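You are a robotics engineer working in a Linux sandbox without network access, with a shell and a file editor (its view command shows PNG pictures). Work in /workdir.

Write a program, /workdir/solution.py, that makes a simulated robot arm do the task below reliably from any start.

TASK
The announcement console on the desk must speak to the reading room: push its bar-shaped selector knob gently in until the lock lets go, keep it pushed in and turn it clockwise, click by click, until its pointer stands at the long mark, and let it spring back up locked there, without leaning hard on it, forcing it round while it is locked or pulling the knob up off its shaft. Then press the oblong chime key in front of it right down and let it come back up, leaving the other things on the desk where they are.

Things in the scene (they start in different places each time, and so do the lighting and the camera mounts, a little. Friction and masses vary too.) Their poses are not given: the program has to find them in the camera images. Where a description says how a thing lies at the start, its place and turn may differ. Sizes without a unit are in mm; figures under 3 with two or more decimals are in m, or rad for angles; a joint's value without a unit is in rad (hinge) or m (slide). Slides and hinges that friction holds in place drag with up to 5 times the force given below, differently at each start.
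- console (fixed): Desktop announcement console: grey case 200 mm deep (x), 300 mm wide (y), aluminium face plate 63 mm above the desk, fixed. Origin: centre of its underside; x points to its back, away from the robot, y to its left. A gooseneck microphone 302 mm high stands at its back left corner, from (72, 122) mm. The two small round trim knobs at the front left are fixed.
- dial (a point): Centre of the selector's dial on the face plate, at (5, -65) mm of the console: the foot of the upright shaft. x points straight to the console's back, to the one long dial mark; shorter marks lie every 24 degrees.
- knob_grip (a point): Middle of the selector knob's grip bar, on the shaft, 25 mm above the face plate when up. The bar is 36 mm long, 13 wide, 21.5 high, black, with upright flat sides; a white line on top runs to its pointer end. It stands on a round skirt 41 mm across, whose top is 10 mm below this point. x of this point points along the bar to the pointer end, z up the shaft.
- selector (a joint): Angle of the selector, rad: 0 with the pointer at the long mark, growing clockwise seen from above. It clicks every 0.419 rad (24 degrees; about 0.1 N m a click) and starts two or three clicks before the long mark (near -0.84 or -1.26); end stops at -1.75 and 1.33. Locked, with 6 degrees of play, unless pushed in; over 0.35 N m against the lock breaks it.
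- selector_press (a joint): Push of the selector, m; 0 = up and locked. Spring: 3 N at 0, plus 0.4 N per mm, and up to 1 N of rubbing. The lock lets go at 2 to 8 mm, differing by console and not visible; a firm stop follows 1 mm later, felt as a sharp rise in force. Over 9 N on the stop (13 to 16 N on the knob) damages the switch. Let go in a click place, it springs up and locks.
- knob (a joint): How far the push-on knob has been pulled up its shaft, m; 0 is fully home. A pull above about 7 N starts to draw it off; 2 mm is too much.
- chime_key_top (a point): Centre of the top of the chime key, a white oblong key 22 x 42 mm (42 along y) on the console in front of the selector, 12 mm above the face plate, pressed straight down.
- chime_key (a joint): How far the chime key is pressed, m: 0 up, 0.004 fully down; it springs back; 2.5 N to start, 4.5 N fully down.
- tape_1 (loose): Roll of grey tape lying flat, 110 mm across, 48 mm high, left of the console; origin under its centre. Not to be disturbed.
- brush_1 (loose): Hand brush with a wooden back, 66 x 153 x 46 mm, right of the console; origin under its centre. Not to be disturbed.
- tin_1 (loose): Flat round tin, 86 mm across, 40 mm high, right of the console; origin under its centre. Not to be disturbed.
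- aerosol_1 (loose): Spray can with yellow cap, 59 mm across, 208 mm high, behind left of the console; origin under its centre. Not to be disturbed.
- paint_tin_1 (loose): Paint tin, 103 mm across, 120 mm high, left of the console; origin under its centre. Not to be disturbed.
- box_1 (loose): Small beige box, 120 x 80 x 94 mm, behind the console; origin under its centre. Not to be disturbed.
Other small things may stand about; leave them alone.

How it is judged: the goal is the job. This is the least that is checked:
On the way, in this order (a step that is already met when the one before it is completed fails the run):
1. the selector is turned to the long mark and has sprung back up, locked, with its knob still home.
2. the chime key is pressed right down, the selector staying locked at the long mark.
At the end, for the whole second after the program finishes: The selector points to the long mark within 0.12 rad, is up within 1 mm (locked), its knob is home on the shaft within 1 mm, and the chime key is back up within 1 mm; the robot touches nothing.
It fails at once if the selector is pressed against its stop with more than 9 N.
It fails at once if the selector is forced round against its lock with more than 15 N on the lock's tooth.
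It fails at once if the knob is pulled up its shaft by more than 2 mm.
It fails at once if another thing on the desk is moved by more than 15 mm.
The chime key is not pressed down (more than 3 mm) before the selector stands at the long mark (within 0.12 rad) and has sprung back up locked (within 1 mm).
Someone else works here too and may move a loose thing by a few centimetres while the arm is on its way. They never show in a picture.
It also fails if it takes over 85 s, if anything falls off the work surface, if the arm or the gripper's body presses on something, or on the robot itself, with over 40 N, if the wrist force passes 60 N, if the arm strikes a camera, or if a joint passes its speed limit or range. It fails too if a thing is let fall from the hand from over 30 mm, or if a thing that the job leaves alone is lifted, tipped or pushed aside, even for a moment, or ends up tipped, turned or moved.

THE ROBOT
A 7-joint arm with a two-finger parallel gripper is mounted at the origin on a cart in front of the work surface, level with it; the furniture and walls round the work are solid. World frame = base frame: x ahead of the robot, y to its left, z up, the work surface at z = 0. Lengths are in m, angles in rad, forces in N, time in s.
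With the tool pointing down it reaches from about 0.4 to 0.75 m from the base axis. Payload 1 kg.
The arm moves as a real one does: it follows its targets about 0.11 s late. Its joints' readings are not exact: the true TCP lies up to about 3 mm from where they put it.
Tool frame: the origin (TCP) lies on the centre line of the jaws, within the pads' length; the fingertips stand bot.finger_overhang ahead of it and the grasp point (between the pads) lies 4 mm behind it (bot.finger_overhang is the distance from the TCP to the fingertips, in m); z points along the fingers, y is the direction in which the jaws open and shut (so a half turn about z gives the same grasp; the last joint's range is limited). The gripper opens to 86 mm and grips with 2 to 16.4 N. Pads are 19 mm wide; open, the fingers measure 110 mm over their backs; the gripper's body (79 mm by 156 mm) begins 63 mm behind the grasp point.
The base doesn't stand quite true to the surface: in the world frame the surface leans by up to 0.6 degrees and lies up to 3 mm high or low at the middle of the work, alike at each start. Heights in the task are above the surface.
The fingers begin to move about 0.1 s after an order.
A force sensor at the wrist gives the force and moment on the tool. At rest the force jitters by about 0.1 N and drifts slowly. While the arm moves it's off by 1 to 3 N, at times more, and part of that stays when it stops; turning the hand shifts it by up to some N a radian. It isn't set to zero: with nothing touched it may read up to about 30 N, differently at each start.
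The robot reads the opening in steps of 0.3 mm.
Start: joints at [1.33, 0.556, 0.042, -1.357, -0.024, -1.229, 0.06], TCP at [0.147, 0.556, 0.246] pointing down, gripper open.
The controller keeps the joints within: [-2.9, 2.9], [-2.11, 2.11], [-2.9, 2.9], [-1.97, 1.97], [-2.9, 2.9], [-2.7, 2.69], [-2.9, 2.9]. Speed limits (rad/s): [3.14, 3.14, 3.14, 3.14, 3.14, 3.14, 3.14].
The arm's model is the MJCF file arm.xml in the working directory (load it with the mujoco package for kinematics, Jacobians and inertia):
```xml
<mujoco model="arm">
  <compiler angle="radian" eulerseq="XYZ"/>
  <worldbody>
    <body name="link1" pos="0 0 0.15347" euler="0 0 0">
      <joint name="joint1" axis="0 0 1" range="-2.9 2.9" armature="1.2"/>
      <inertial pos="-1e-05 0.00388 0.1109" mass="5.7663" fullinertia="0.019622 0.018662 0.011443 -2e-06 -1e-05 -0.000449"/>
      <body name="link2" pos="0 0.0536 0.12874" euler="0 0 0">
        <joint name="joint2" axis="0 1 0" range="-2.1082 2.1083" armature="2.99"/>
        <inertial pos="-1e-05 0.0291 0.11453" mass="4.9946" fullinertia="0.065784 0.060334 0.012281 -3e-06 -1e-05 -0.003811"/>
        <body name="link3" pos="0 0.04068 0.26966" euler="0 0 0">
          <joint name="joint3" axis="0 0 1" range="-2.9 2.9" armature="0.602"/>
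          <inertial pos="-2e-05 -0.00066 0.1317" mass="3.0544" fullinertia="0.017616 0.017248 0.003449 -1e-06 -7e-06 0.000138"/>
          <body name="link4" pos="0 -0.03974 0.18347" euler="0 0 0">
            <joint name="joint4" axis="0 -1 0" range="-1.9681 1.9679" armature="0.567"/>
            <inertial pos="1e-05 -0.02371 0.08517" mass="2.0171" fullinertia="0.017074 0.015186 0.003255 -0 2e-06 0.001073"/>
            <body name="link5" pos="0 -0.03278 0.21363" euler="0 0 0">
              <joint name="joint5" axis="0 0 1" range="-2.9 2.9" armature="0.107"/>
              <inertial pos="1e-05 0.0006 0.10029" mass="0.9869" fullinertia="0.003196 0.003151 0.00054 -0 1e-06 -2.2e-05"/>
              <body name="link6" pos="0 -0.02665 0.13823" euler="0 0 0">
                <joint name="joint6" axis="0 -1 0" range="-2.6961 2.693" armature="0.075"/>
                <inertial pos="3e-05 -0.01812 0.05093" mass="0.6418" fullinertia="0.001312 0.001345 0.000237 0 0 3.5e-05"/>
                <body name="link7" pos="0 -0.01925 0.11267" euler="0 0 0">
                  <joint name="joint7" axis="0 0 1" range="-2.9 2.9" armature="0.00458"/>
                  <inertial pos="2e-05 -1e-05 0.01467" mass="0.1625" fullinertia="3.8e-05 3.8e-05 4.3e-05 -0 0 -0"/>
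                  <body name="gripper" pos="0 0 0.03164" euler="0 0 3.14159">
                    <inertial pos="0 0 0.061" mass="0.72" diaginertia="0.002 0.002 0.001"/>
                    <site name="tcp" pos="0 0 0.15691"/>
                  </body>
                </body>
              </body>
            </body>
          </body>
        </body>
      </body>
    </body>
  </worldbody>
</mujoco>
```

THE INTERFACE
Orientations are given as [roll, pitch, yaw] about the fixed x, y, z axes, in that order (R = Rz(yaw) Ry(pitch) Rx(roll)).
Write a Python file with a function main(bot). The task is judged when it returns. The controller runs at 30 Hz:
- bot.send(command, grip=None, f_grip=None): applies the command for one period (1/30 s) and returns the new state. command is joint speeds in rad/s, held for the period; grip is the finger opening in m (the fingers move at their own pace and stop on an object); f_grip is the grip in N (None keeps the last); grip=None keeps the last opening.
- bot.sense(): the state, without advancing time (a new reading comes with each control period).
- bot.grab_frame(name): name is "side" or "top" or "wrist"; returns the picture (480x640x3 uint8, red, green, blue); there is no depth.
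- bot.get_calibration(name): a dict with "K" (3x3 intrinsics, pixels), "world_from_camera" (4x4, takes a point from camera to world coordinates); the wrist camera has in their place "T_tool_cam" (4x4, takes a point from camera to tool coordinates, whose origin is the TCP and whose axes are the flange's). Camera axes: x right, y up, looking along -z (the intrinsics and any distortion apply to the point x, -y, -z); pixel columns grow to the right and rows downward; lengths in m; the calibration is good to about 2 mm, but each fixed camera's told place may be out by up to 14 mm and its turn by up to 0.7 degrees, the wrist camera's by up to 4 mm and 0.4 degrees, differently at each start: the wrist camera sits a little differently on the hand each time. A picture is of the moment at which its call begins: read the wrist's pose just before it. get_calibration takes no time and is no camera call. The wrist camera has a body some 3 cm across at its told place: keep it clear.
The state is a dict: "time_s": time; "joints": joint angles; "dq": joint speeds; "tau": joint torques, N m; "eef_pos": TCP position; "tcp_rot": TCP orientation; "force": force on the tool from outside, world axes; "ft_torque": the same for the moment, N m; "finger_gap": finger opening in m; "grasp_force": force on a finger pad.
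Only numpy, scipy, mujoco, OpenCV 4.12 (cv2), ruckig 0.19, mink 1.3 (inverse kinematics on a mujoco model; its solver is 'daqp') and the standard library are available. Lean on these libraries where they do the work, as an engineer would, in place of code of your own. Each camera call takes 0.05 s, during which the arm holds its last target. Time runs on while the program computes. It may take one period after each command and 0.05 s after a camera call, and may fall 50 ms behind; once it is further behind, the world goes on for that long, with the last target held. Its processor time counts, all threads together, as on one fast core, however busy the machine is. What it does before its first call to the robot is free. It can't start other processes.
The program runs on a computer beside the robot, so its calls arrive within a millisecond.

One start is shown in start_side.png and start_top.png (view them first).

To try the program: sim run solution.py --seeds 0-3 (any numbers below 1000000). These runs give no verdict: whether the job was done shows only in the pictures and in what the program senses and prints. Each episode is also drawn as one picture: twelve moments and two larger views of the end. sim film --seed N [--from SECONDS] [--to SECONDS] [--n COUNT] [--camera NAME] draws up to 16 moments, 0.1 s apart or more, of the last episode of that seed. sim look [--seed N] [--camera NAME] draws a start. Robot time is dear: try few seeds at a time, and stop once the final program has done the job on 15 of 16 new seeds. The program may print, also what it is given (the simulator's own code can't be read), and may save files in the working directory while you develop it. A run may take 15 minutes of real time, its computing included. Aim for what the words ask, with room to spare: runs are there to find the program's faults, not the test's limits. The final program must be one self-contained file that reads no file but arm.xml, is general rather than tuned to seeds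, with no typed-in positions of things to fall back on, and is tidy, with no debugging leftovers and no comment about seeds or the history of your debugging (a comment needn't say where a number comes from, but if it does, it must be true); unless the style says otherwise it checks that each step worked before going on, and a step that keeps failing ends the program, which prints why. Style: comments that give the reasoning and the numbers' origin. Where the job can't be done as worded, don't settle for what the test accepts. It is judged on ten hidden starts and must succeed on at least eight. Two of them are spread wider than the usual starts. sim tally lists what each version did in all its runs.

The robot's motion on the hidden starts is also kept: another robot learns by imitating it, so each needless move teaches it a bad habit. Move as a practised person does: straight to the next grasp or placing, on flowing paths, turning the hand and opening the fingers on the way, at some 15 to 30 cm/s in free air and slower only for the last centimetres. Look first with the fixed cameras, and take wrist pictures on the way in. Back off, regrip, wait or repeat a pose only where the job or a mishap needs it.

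View /workdir/start_side.png

View /workdir/start_top.png

```bash
cd /workdir; ls -la; sim --help; sim run --help; sim look --help; sim film --help; nproc; python --version
```

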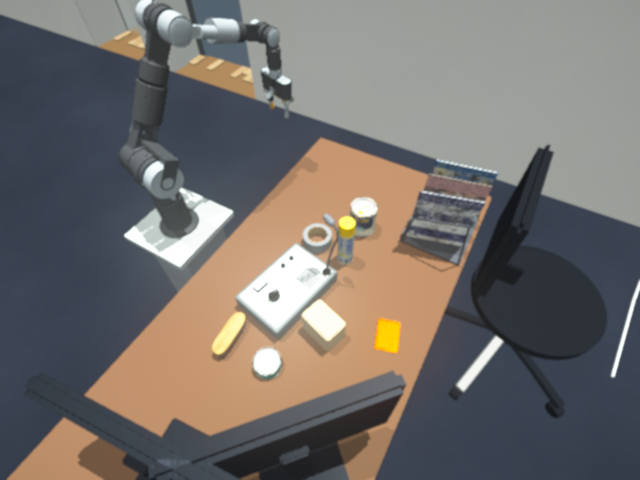

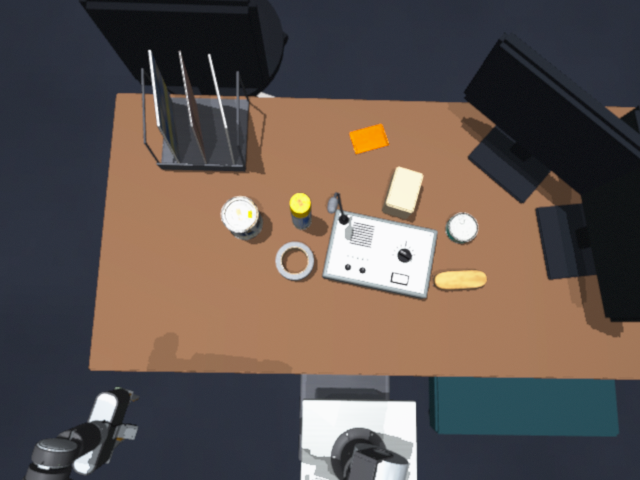

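```text
total 668
drwxr-xr-x  3 agent agent   4096 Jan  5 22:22 .
drwxr-xr-x 23 root  root    4096 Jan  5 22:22 ..
-rw-r--r--  1 agent agent   2420 Jan  1  1970 arm.xml
drwxr-xr-x  2 agent agent   4096 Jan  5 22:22 pics
-rw-r--r--  1 agent agent 327776 Jan  1  1970 start_side.png
-rw-r--r--  1 agent agent 332297 Jan  1  1970 start_top.png
usage: sim [-h] {run,look,film,tally} ...

positional arguments:
  {run,look,film,tally}

options:
  -h, --help            show this help message and exit
usage: sim run [-h] [--seeds SEEDS] [--film] program

positional arguments:
  program

options:
  -h, --help     show this help message and exit
  --seeds SEEDS
  --film
usage: sim look [-h] [--seed SEED] [--camera CAMERA]

options:
  -h, --help       show this help message and exit
  --seed SEED
  --camera CAMERA
usage: sim film [-h] [--seed SEED] [--from START] [--to STOP] [--n N]
                [--camera CAMERA]

options:
  -h, --help       show this help message and exit
  --seed SEED
  --from START
  --to STOP
  --n N
  --camera CAMERA
4
Python 3.13.15
```

```bash
cd /workdir; for s in 1 2 3 4 5 6; do sim look --seed $s --camera top; done; sim look --seed 1 --camera wrist; ls pics; sim tally
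```

```bash
cd /workdir; mkdir -p dev; cat > dev/p0.py <<'E'
import numpy as np, cv2, pickle, time
def main(bot):
    np.set_printoptions(precision=4,suppress=True)
    print(bot.sense()); print(bot.finger_overhang, [a for a in dir(bot) if a[0]!='_'])
    d={}
    for n in ("top","side","wrist"):
        c=bot.get_calibration(n); print(n,c)
        d[n]=(c,bot.grab_frame(n))
    pickle.dump(d,open("dev/look_%d.pkl"%(int(d['top'][1].sum())%100000),"wb"))
E
sim run dev/p0.py --seeds 0-1; ls dev pics
```

```text
picture: /workdir/pics/look_1.png
picture: /workdir/pics/look_2.png
picture: /workdir/pics/look_3.png
picture: /workdir/pics/look_4.png
picture: /workdir/pics/look_5.png
picture: /workdir/pics/look_6.png
picture: /workdir/pics/look_7.png
look_1.png
look_2.png
look_3.png
look_4.png
look_5.png
look_6.png
look_7.png
no runs yet
```

```text
seed 0: ran (1.45 s)
  peaks (forces smoothed over 0.04 s; joint_speed as a share of its limit): {'wrist_N': 0.88, 'joint_speed': 0.01}
  printed:
    {'time_s': 0.0, 'joints': array([ 1.3297,  0.5666,  0.0438, -1.3583, -0.0214, -1.2294,  0.0603]), 'dq': array([-0.0053,  0.0106, -0.0005, -0.0067,  0.0028,  0.0073,  0.0001]), 'tau': array([ -0.1088, -29.8684,  -1.7167,  12.4296,  -0.6259,  -0.0237,
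             0.0152]), 'eef_pos': array([0.1449, 0.5554, 0.2397]), 'tcp_rot': array([-3.1389,  0.0123,  1.3137]), 'force': array([  7.5721,  14.8554, -24.9021]), 'ft_torque': array([ 0.384 , -0.4755, -0.1705]), 'grasp_force': 0.0, 'finger_gap': 0.085544}
    0.008 ['PlanningError', 'finger_overhang', 'get_calibration', 'grab_frame', 'send', 'sense']
    top {'K': array([[466.7077,   0.    , 322.0883],
           [  0.    , 466.7077, 240.9474],
           [  0.    ,   0.    ,   1.    ]]), 'world_from_camera': array([[-0.0031,  0.9839, -0.1788,  0.3766],
           [-1.    , -0.0025,  0.0037,  0.1451],
           [ 0.0032,  0.1788,  0.9839,  1.3788],
           [ 0.    ,  0.    ,  0.    ,  1.    ]])}
    side {'K': array([[371.6419,   0.    , 319.2597],
           [  0.    , 371.6419, 241.1922],
           [  0.    ,   0.    ,   1.    ]]), 'world_from_camera': array([[ 0.8714, -0.3831,  0.3065,  0.9809],
           [ 0.4902,  0.7051, -0.5124, -0.5531],
           [-0.0198,  0.5967,  0.8022,  1.1317],
           [ 0.    ,  0.    ,  0.    ,  1.    ]])}
    wrist {'K': array([[342.3168,   0.    , 323.6699],
           [  0.    , 342.3168, 236.1647],
           [  0.    ,   0.    ,   1.    ]]), 'T_tool_cam': array([[ 0.0005,  0.951 ,  0.3091,  0.0818],
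           [ 1.    , -0.0003, -0.0005,  0.0156],
           [-0.0003,  0.3091, -0.951 , -0.1373],
           [ 0.    ,  0.    ,  0.    ,  1.    ]])}
seed 1: ran (1.45 s)
  peaks (forces smoothed over 0.04 s; joint_speed as a share of its limit): {'wrist_N': 0.88, 'joint_speed': 0.01}
  printed:
    {'time_s': 0.0, 'joints': array([ 1.3297,  0.5666,  0.0438, -1.3583, -0.0214, -1.2294,  0.0603]), 'dq': array([-0.0049,  0.0115,  0.0039, -0.0048,  0.003 ,  0.0056,  0.0007]), 'tau': array([ -0.1066, -29.8523,  -1.709 ,  12.4488,  -0.6115,  -0.0175,
             0.0149]), 'eef_pos': array([0.1449, 0.5554, 0.2397]), 'tcp_rot': array([-3.1389,  0.0123,  1.3137]), 'force': array([  2.2956, -13.9468,  -6.4155]), 'ft_torque': array([-0.1583,  0.0288, -0.1498]), 'grasp_force': 0.0, 'finger_gap': 0.085544}
    0.008 ['PlanningError', 'finger_overhang', 'get_calibration', 'grab_frame', 'send', 'sense']
    top {'K': array([[466.7077,   0.    , 322.0883],
           [  0.    , 466.7077, 240.9474],
           [  0.    ,   0.    ,   1.    ]]), 'world_from_camera': array([[-0.0188,  0.9877, -0.1554,  0.3665],
           [-0.9998, -0.0186,  0.0029,  0.1374],
           [-0.    ,  0.1554,  0.9879,  1.368 ],
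           [ 0.    ,  0.    ,  0.    ,  1.    ]])}
    side {'K': array([[371.6419,   0.    , 319.2597],
           [  0.    , 371.6419, 241.1922],
           [  0.    ,   0.    ,   1.    ]]), 'world_from_camera': array([[ 0.8564, -0.4148,  0.3074,  0.9988],
           [ 0.5161,  0.7039, -0.488 , -0.5489],
           [-0.014 ,  0.5766,  0.8169,  1.1559],
           [ 0.    ,  0.    ,  0.    ,  1.    ]])}
    wrist {'K': array([[342.3168,   0.    , 323.6699],
           [  0.    , 342.3168, 236.1647],
           [  0.    ,   0.    ,   1.    ]]), 'T_tool_cam': array([[ 0.0005,  0.951 ,  0.3091,  0.0818],
           [ 1.    , -0.0003, -0.0005,  0.0156],
           [-0.0003,  0.3091, -0.951 , -0.1373],
           [ 0.    ,  0.    ,  0.    ,  1.    ]])}
2 run
dev:
look_47584.pkl
look_73662.pkl
p0.py

pics:
look_1.png
look_2.png
look_3.png
look_4.png
look_5.png
look_6.png
look_7.png
```

```bash
cd /workdir; python -c "
import cv2,numpy as np
im=[cv2.imread(f'pics/look_{i}.png') for i in range(1,8)]
print([i.shape for i in im])
cv2.imwrite('dev/m.png',np.vstack([np.hstack(im[:3]),np.hstack(im[3:6])]))
cv2.imwrite('dev/z.png',np.vstack([np.hstack([cv2.resize(i[170:340,280:490],None,fx=3,fy=3,interpolation=cv2.INTER_CUBIC) for i in im[k:k+3]]) for k in (0,3)]))
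"
```

View /workdir/dev/m.png

View /workdir/dev/z.png

View /workdir/pics/look_7.png

```text
[(480, 640, 3), (480, 640, 3), (480, 640, 3), (480, 640, 3), (480, 640, 3), (480, 640, 3), (480, 640, 3)]
```

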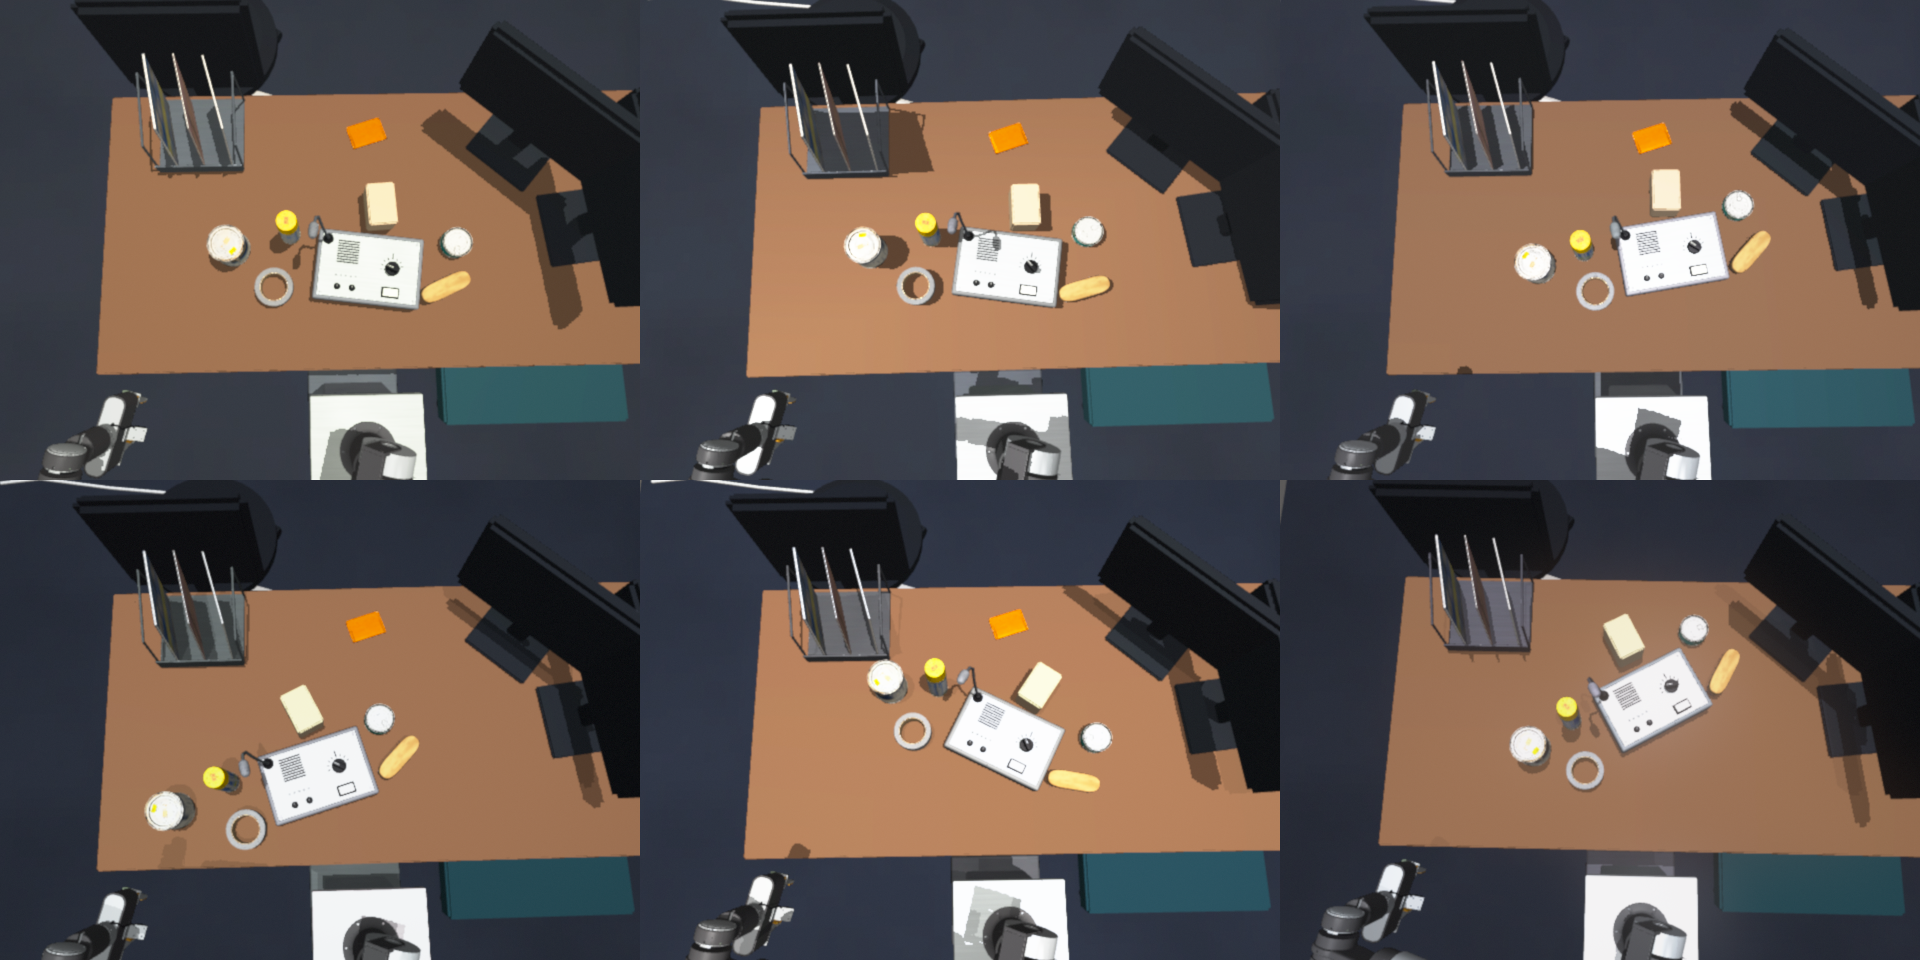

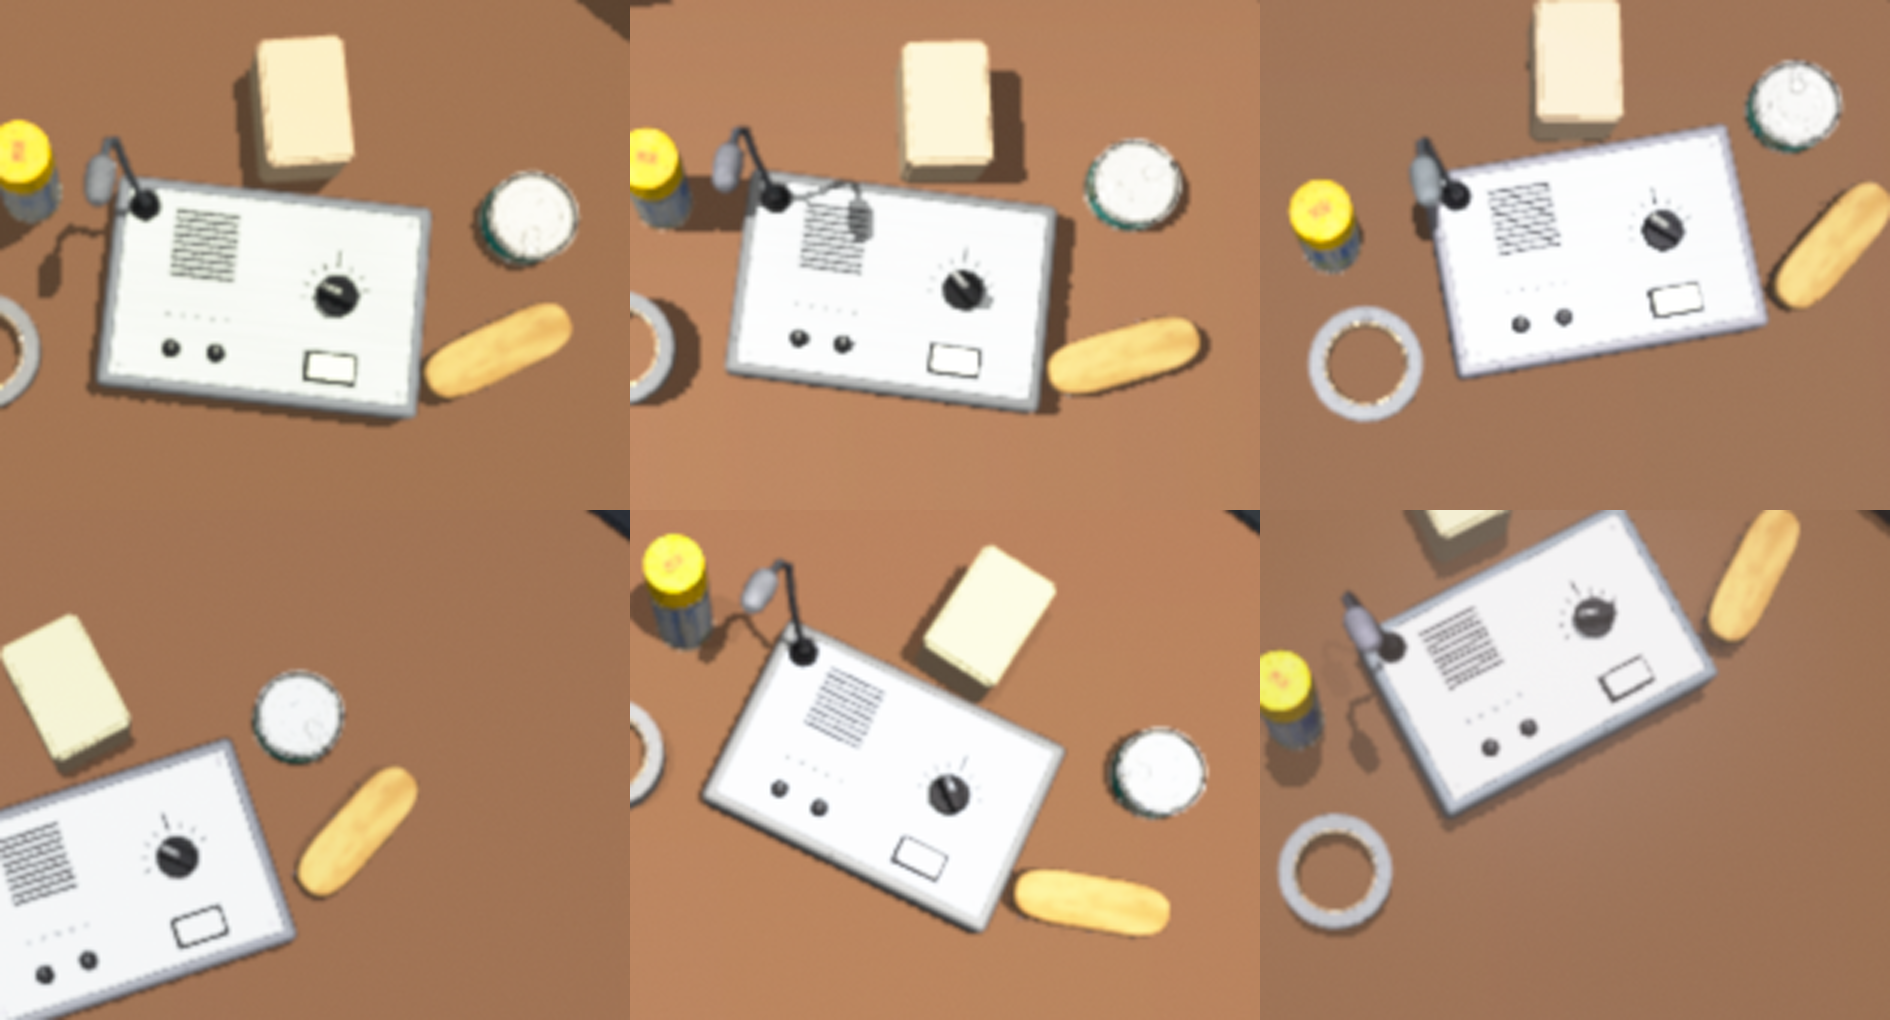

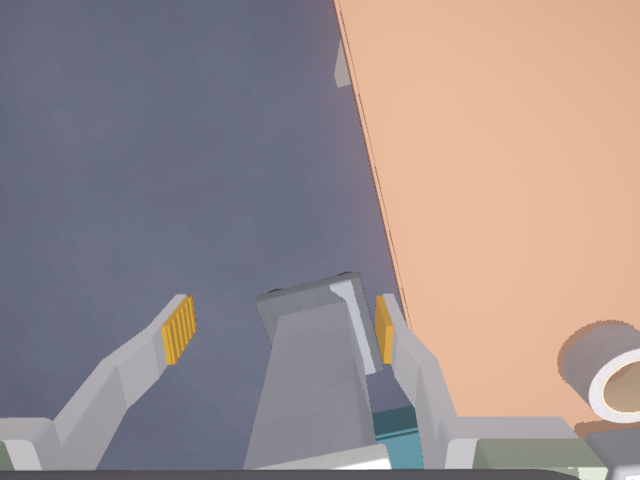

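```bash
cd /workdir; mkdir -p dev/top; for i in 1 2 3 4 5 6; do cp pics/look_$i.png dev/top/$i.png; done; time (for s in $(seq 7 40); do f=$(sim look --seed $s --camera top | awk '{print $2}'); mv $f dev/top/$s.png; done)
cat > dev/t1.py <<'E'
import numpy as np, cv2, time
K=np.array([[466.7077,0,322.0883],[0,466.7077,240.9474],[0,0,1]])
T=np.array([[-0.0031,0.9839,-0.1788,0.3766],[-1.,-0.0025,0.0037,0.1451],[0.0032,0.1788,0.9839,1.3788],[0,0,0,1]])
def rectify(img,K,T,centre,yaw,half,res):
    n=int(round(half/res)); c,s=np.cos(yaw)*res,np.sin(yaw)*res
    A=np.array([[c,-s,centre[0]-n*(c-s)],[s,c,centre[1]-n*(s+c)],[0,0,centre[2]],[0,0,1]])
    H=K@np.diag([1,-1,-1])@np.linalg.inv(T)[:3]@A
    return cv2.warpPerspective(img,H,(2*n+1,)*2,flags=cv2.INTER_LINEAR|cv2.WARP_INVERSE_MAP),A
out=[]
for s in range(1,41):
    im=cv2.imread(f'dev/top/{s}.png')
    r,A=rectify(im,K,T,(0.6,0,0.063),0,0.5,0.002)
    hsv=cv2.cvtColor(r,cv2.COLOR_BGR2HSV)
    m=((hsv[...,1]<40)&(hsv[...,2]>100)).astype(np.uint8)
    cs,_=cv2.findContours(m,cv2.RETR_EXTERNAL,cv2.CHAIN_APPROX_SIMPLE); cv2.drawContours(m,cs,-1,1,-1)
    m=cv2.morphologyEx(m,cv2.MORPH_OPEN,cv2.getStructuringElement(cv2.MORPH_ELLIPSE,(65,65)))
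    cs,_=cv2.findContours(m,cv2.RETR_EXTERNAL,cv2.CHAIN_APPROX_SIMPLE)
    for c in cs:
        (u,v),(w,h),a=cv2.minAreaRect(c)
        if w>h: w,h,a=h,w,a+90
        a=(a+90)%180-90; p=(A@[u,v,1])[:3]; y=np.radians(a); R=np.array([[np.cos(y),-np.sin(y)],[np.sin(y),np.cos(y)]])
        print(s,p.round(3),round(w*2),round(h*2),round(a,1),'r knob %.3f key %.3f'%(np.linalg.norm(p[:2]+R@[.005,-.065]),np.linalg.norm(p[:2]+R@[-.062,-.065])))
    out.append(rectify(im,K,T,p,y,0.18,0.0015)[0])
cv2.imwrite('dev/m.png',np.vstack([np.hstack(out[i:i+8]) for i in range(0,40,8)]))
E
python dev/t1.py
```

View /workdir/dev/m.png

```text
1 [ 0.148 -0.065  0.063] 96 130 0.0 r knob 0.201 key 0.156
1 [0.538 0.011 0.063] 202 300 -6.4 r knob 0.538 key 0.471
2 [0.543 0.012 0.063] 197 295 -7.6 r knob 0.542 key 0.475
3 [ 0.581 -0.056  0.063] 200 299 9.7 r knob 0.609 key 0.547
4 [0.463 0.155 0.063] 200 299 17.7 r knob 0.496 key 0.430
5 [0.569 0.02  0.063] 195 293 -26.2 r knob 0.546 key 0.485
6 [0.147 0.038 0.063] 94 304 0.0 r knob 0.154 key 0.089
6 [ 0.681 -0.003  0.063] 200 298 27.3 r knob 0.718 key 0.662
7 [0.642 0.07  0.063] 201 301 -9.0 r knob 0.637 key 0.571
8 [0.137 0.099 0.063] 74 142 0.0 r knob 0.146 key 0.082
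8 [0.521 0.143 0.063] 197 295 21.4 r knob 0.556 key 0.491
8 [ 0.139 -0.074  0.063] 78 128 0.0 r knob 0.200 key 0.159
9 [0.142 0.012 0.063] 84 304 0.0 r knob 0.156 key 0.096
9 [0.613 0.007 0.063] 196 295 8.4 r knob 0.630 key 0.565
10 [0.603 0.04  0.063] 199 294 8.1 r knob 0.618 key 0.552
10 [0.177 0.026 0.063] 154 316 0.0 r knob 0.186 key 0.121
11 [ 0.525 -0.132  0.063] 200 297 -9.5 r knob 0.555 key 0.490
12 [0.618 0.031 0.063] 195 293 -3.7 r knob 0.620 key 0.553
13 [0.54  0.207 0.063] 203 300 12.5 r knob 0.578 key 0.511
14 [0.942 0.424 0.063] 140 140 -90.0 r knob 0.972 key 1.003
14 [ 0.534 -0.005  0.063] 201 301 35.2 r knob 0.578 key 0.529
15 [0.58  0.016 0.063] 203 302 -2.6 r knob 0.584 key 0.517
15 [0.138 0.008 0.063] 76 312 0.0 r knob 0.154 key 0.095
16 [0.145 0.1   0.063] 90 132 0.0 r knob 0.154 key 0.090
16 [0.683 0.068 0.063] 197 293 -10.2 r knob 0.676 key 0.611
17 [0.579 0.094 0.063] 202 300 0.0 r knob 0.585 key 0.518
17 [0.146 0.009 0.063] 92 310 0.0 r knob 0.161 key 0.101
18 [ 0.666 -0.04   0.063] 198 294 -2.5 r knob 0.676 key 0.610
19 [0.611 0.121 0.063] 198 290 0.0 r knob 0.619 key 0.552
20 [0.587 0.136 0.063] 199 296 -8.1 r knob 0.587 key 0.523
20 [ 0.149 -0.043  0.063] 98 166 0.0 r knob 0.188 key 0.139
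21 [0.938 0.425 0.063] 138 160 -82.9 r knob 0.966 key 0.989
21 [0.524 0.175 0.063] 197 295 5.0 r knob 0.546 key 0.479
21 [0.133 0.051 0.063] 66 294 0.0 r knob 0.139 key 0.072
22 [0.134 0.026 0.063] 68 304 0.0 r knob 0.144 key 0.082
22 [ 0.517 -0.071  0.063] 195 294 7.1 r knob 0.547 key 0.485
23 [0.537 0.208 0.063] 198 294 13.2 r knob 0.576 key 0.509
24 [0.145 0.078 0.063] 90 172 0.0 r knob 0.151 key 0.084
24 [ 0.598 -0.028  0.063] 202 300 -20.6 r knob 0.587 key 0.522
25 [0.146 0.045 0.063] 92 306 0.0 r knob 0.152 key 0.086
25 [0.588 0.024 0.063] 200 294 3.9 r knob 0.599 key 0.532
26 [0.139 0.113 0.063] 78 130 0.0 r knob 0.152 key 0.091
26 [ 0.138 -0.061  0.063] 76 134 0.0 r knob 0.191 key 0.147
26 [ 0.527 -0.067  0.063] 198 299 28.6 r knob 0.575 key 0.526
27 [0.595 0.045 0.063] 194 294 0.0 r knob 0.600 key 0.533
28 [0.537 0.153 0.063] 199 300 26.6 r knob 0.578 key 0.515
28 [0.14  0.027 0.063] 80 310 0.0 r knob 0.150 key 0.087
29 [0.132 0.074 0.063] 64 196 0.0 r knob 0.137 key 0.071
29 [ 0.641 -0.061  0.063] 197 294 -30.8 r knob 0.623 key 0.561
30 [0.71  0.074 0.063] 198 296 15.5 r knob 0.732 key 0.667
30 [0.147 0.024 0.063] 94 304 0.0 r knob 0.157 key 0.094
31 [0.143 0.033 0.063] 86 306 0.0 r knob 0.151 key 0.087
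31 [0.65  0.023 0.063] 195 293 11.0 r knob 0.668 key 0.603
32 [0.664 0.042 0.063] 197 297 -4.9 r knob 0.664 key 0.597
33 [0.607 0.09  0.063] 198 298 11.3 r knob 0.626 key 0.560
34 [0.5   0.161 0.063] 200 299 7.3 r knob 0.523 key 0.456
34 [ 0.15  -0.073  0.063] 100 146 0.0 r knob 0.208 key 0.164
35 [0.138 0.103 0.063] 76 162 0.0 r knob 0.148 key 0.085
35 [0.596 0.127 0.063] 201 299 20.2 r knob 0.627 key 0.562
35 [ 0.137 -0.059  0.063] 74 134 0.0 r knob 0.189 key 0.145
36 [0.493 0.161 0.063] 198 296 4.1 r knob 0.511 key 0.445
36 [0.148 0.05  0.063] 96 272 0.0 r knob 0.154 key 0.087
37 [0.135 0.027 0.063] 70 306 0.0 r knob 0.145 key 0.082
37 [ 0.485 -0.043  0.063] 197 294 -15.5 r knob 0.485 key 0.418
38 [0.585 0.088 0.063] 200 299 21.8 r knob 0.614 key 0.551
39 [0.601 0.154 0.063] 199 295 1.8 r knob 0.615 key 0.548
40 [0.133 0.165 0.063] 66 142 0.0 r knob 0.170 key 0.123
40 [ 0.48  -0.013  0.063] 202 301 -10.0 r knob 0.480 key 0.413

real	1m4.759s
user	0m0.850s
sys	0m0.230s
```

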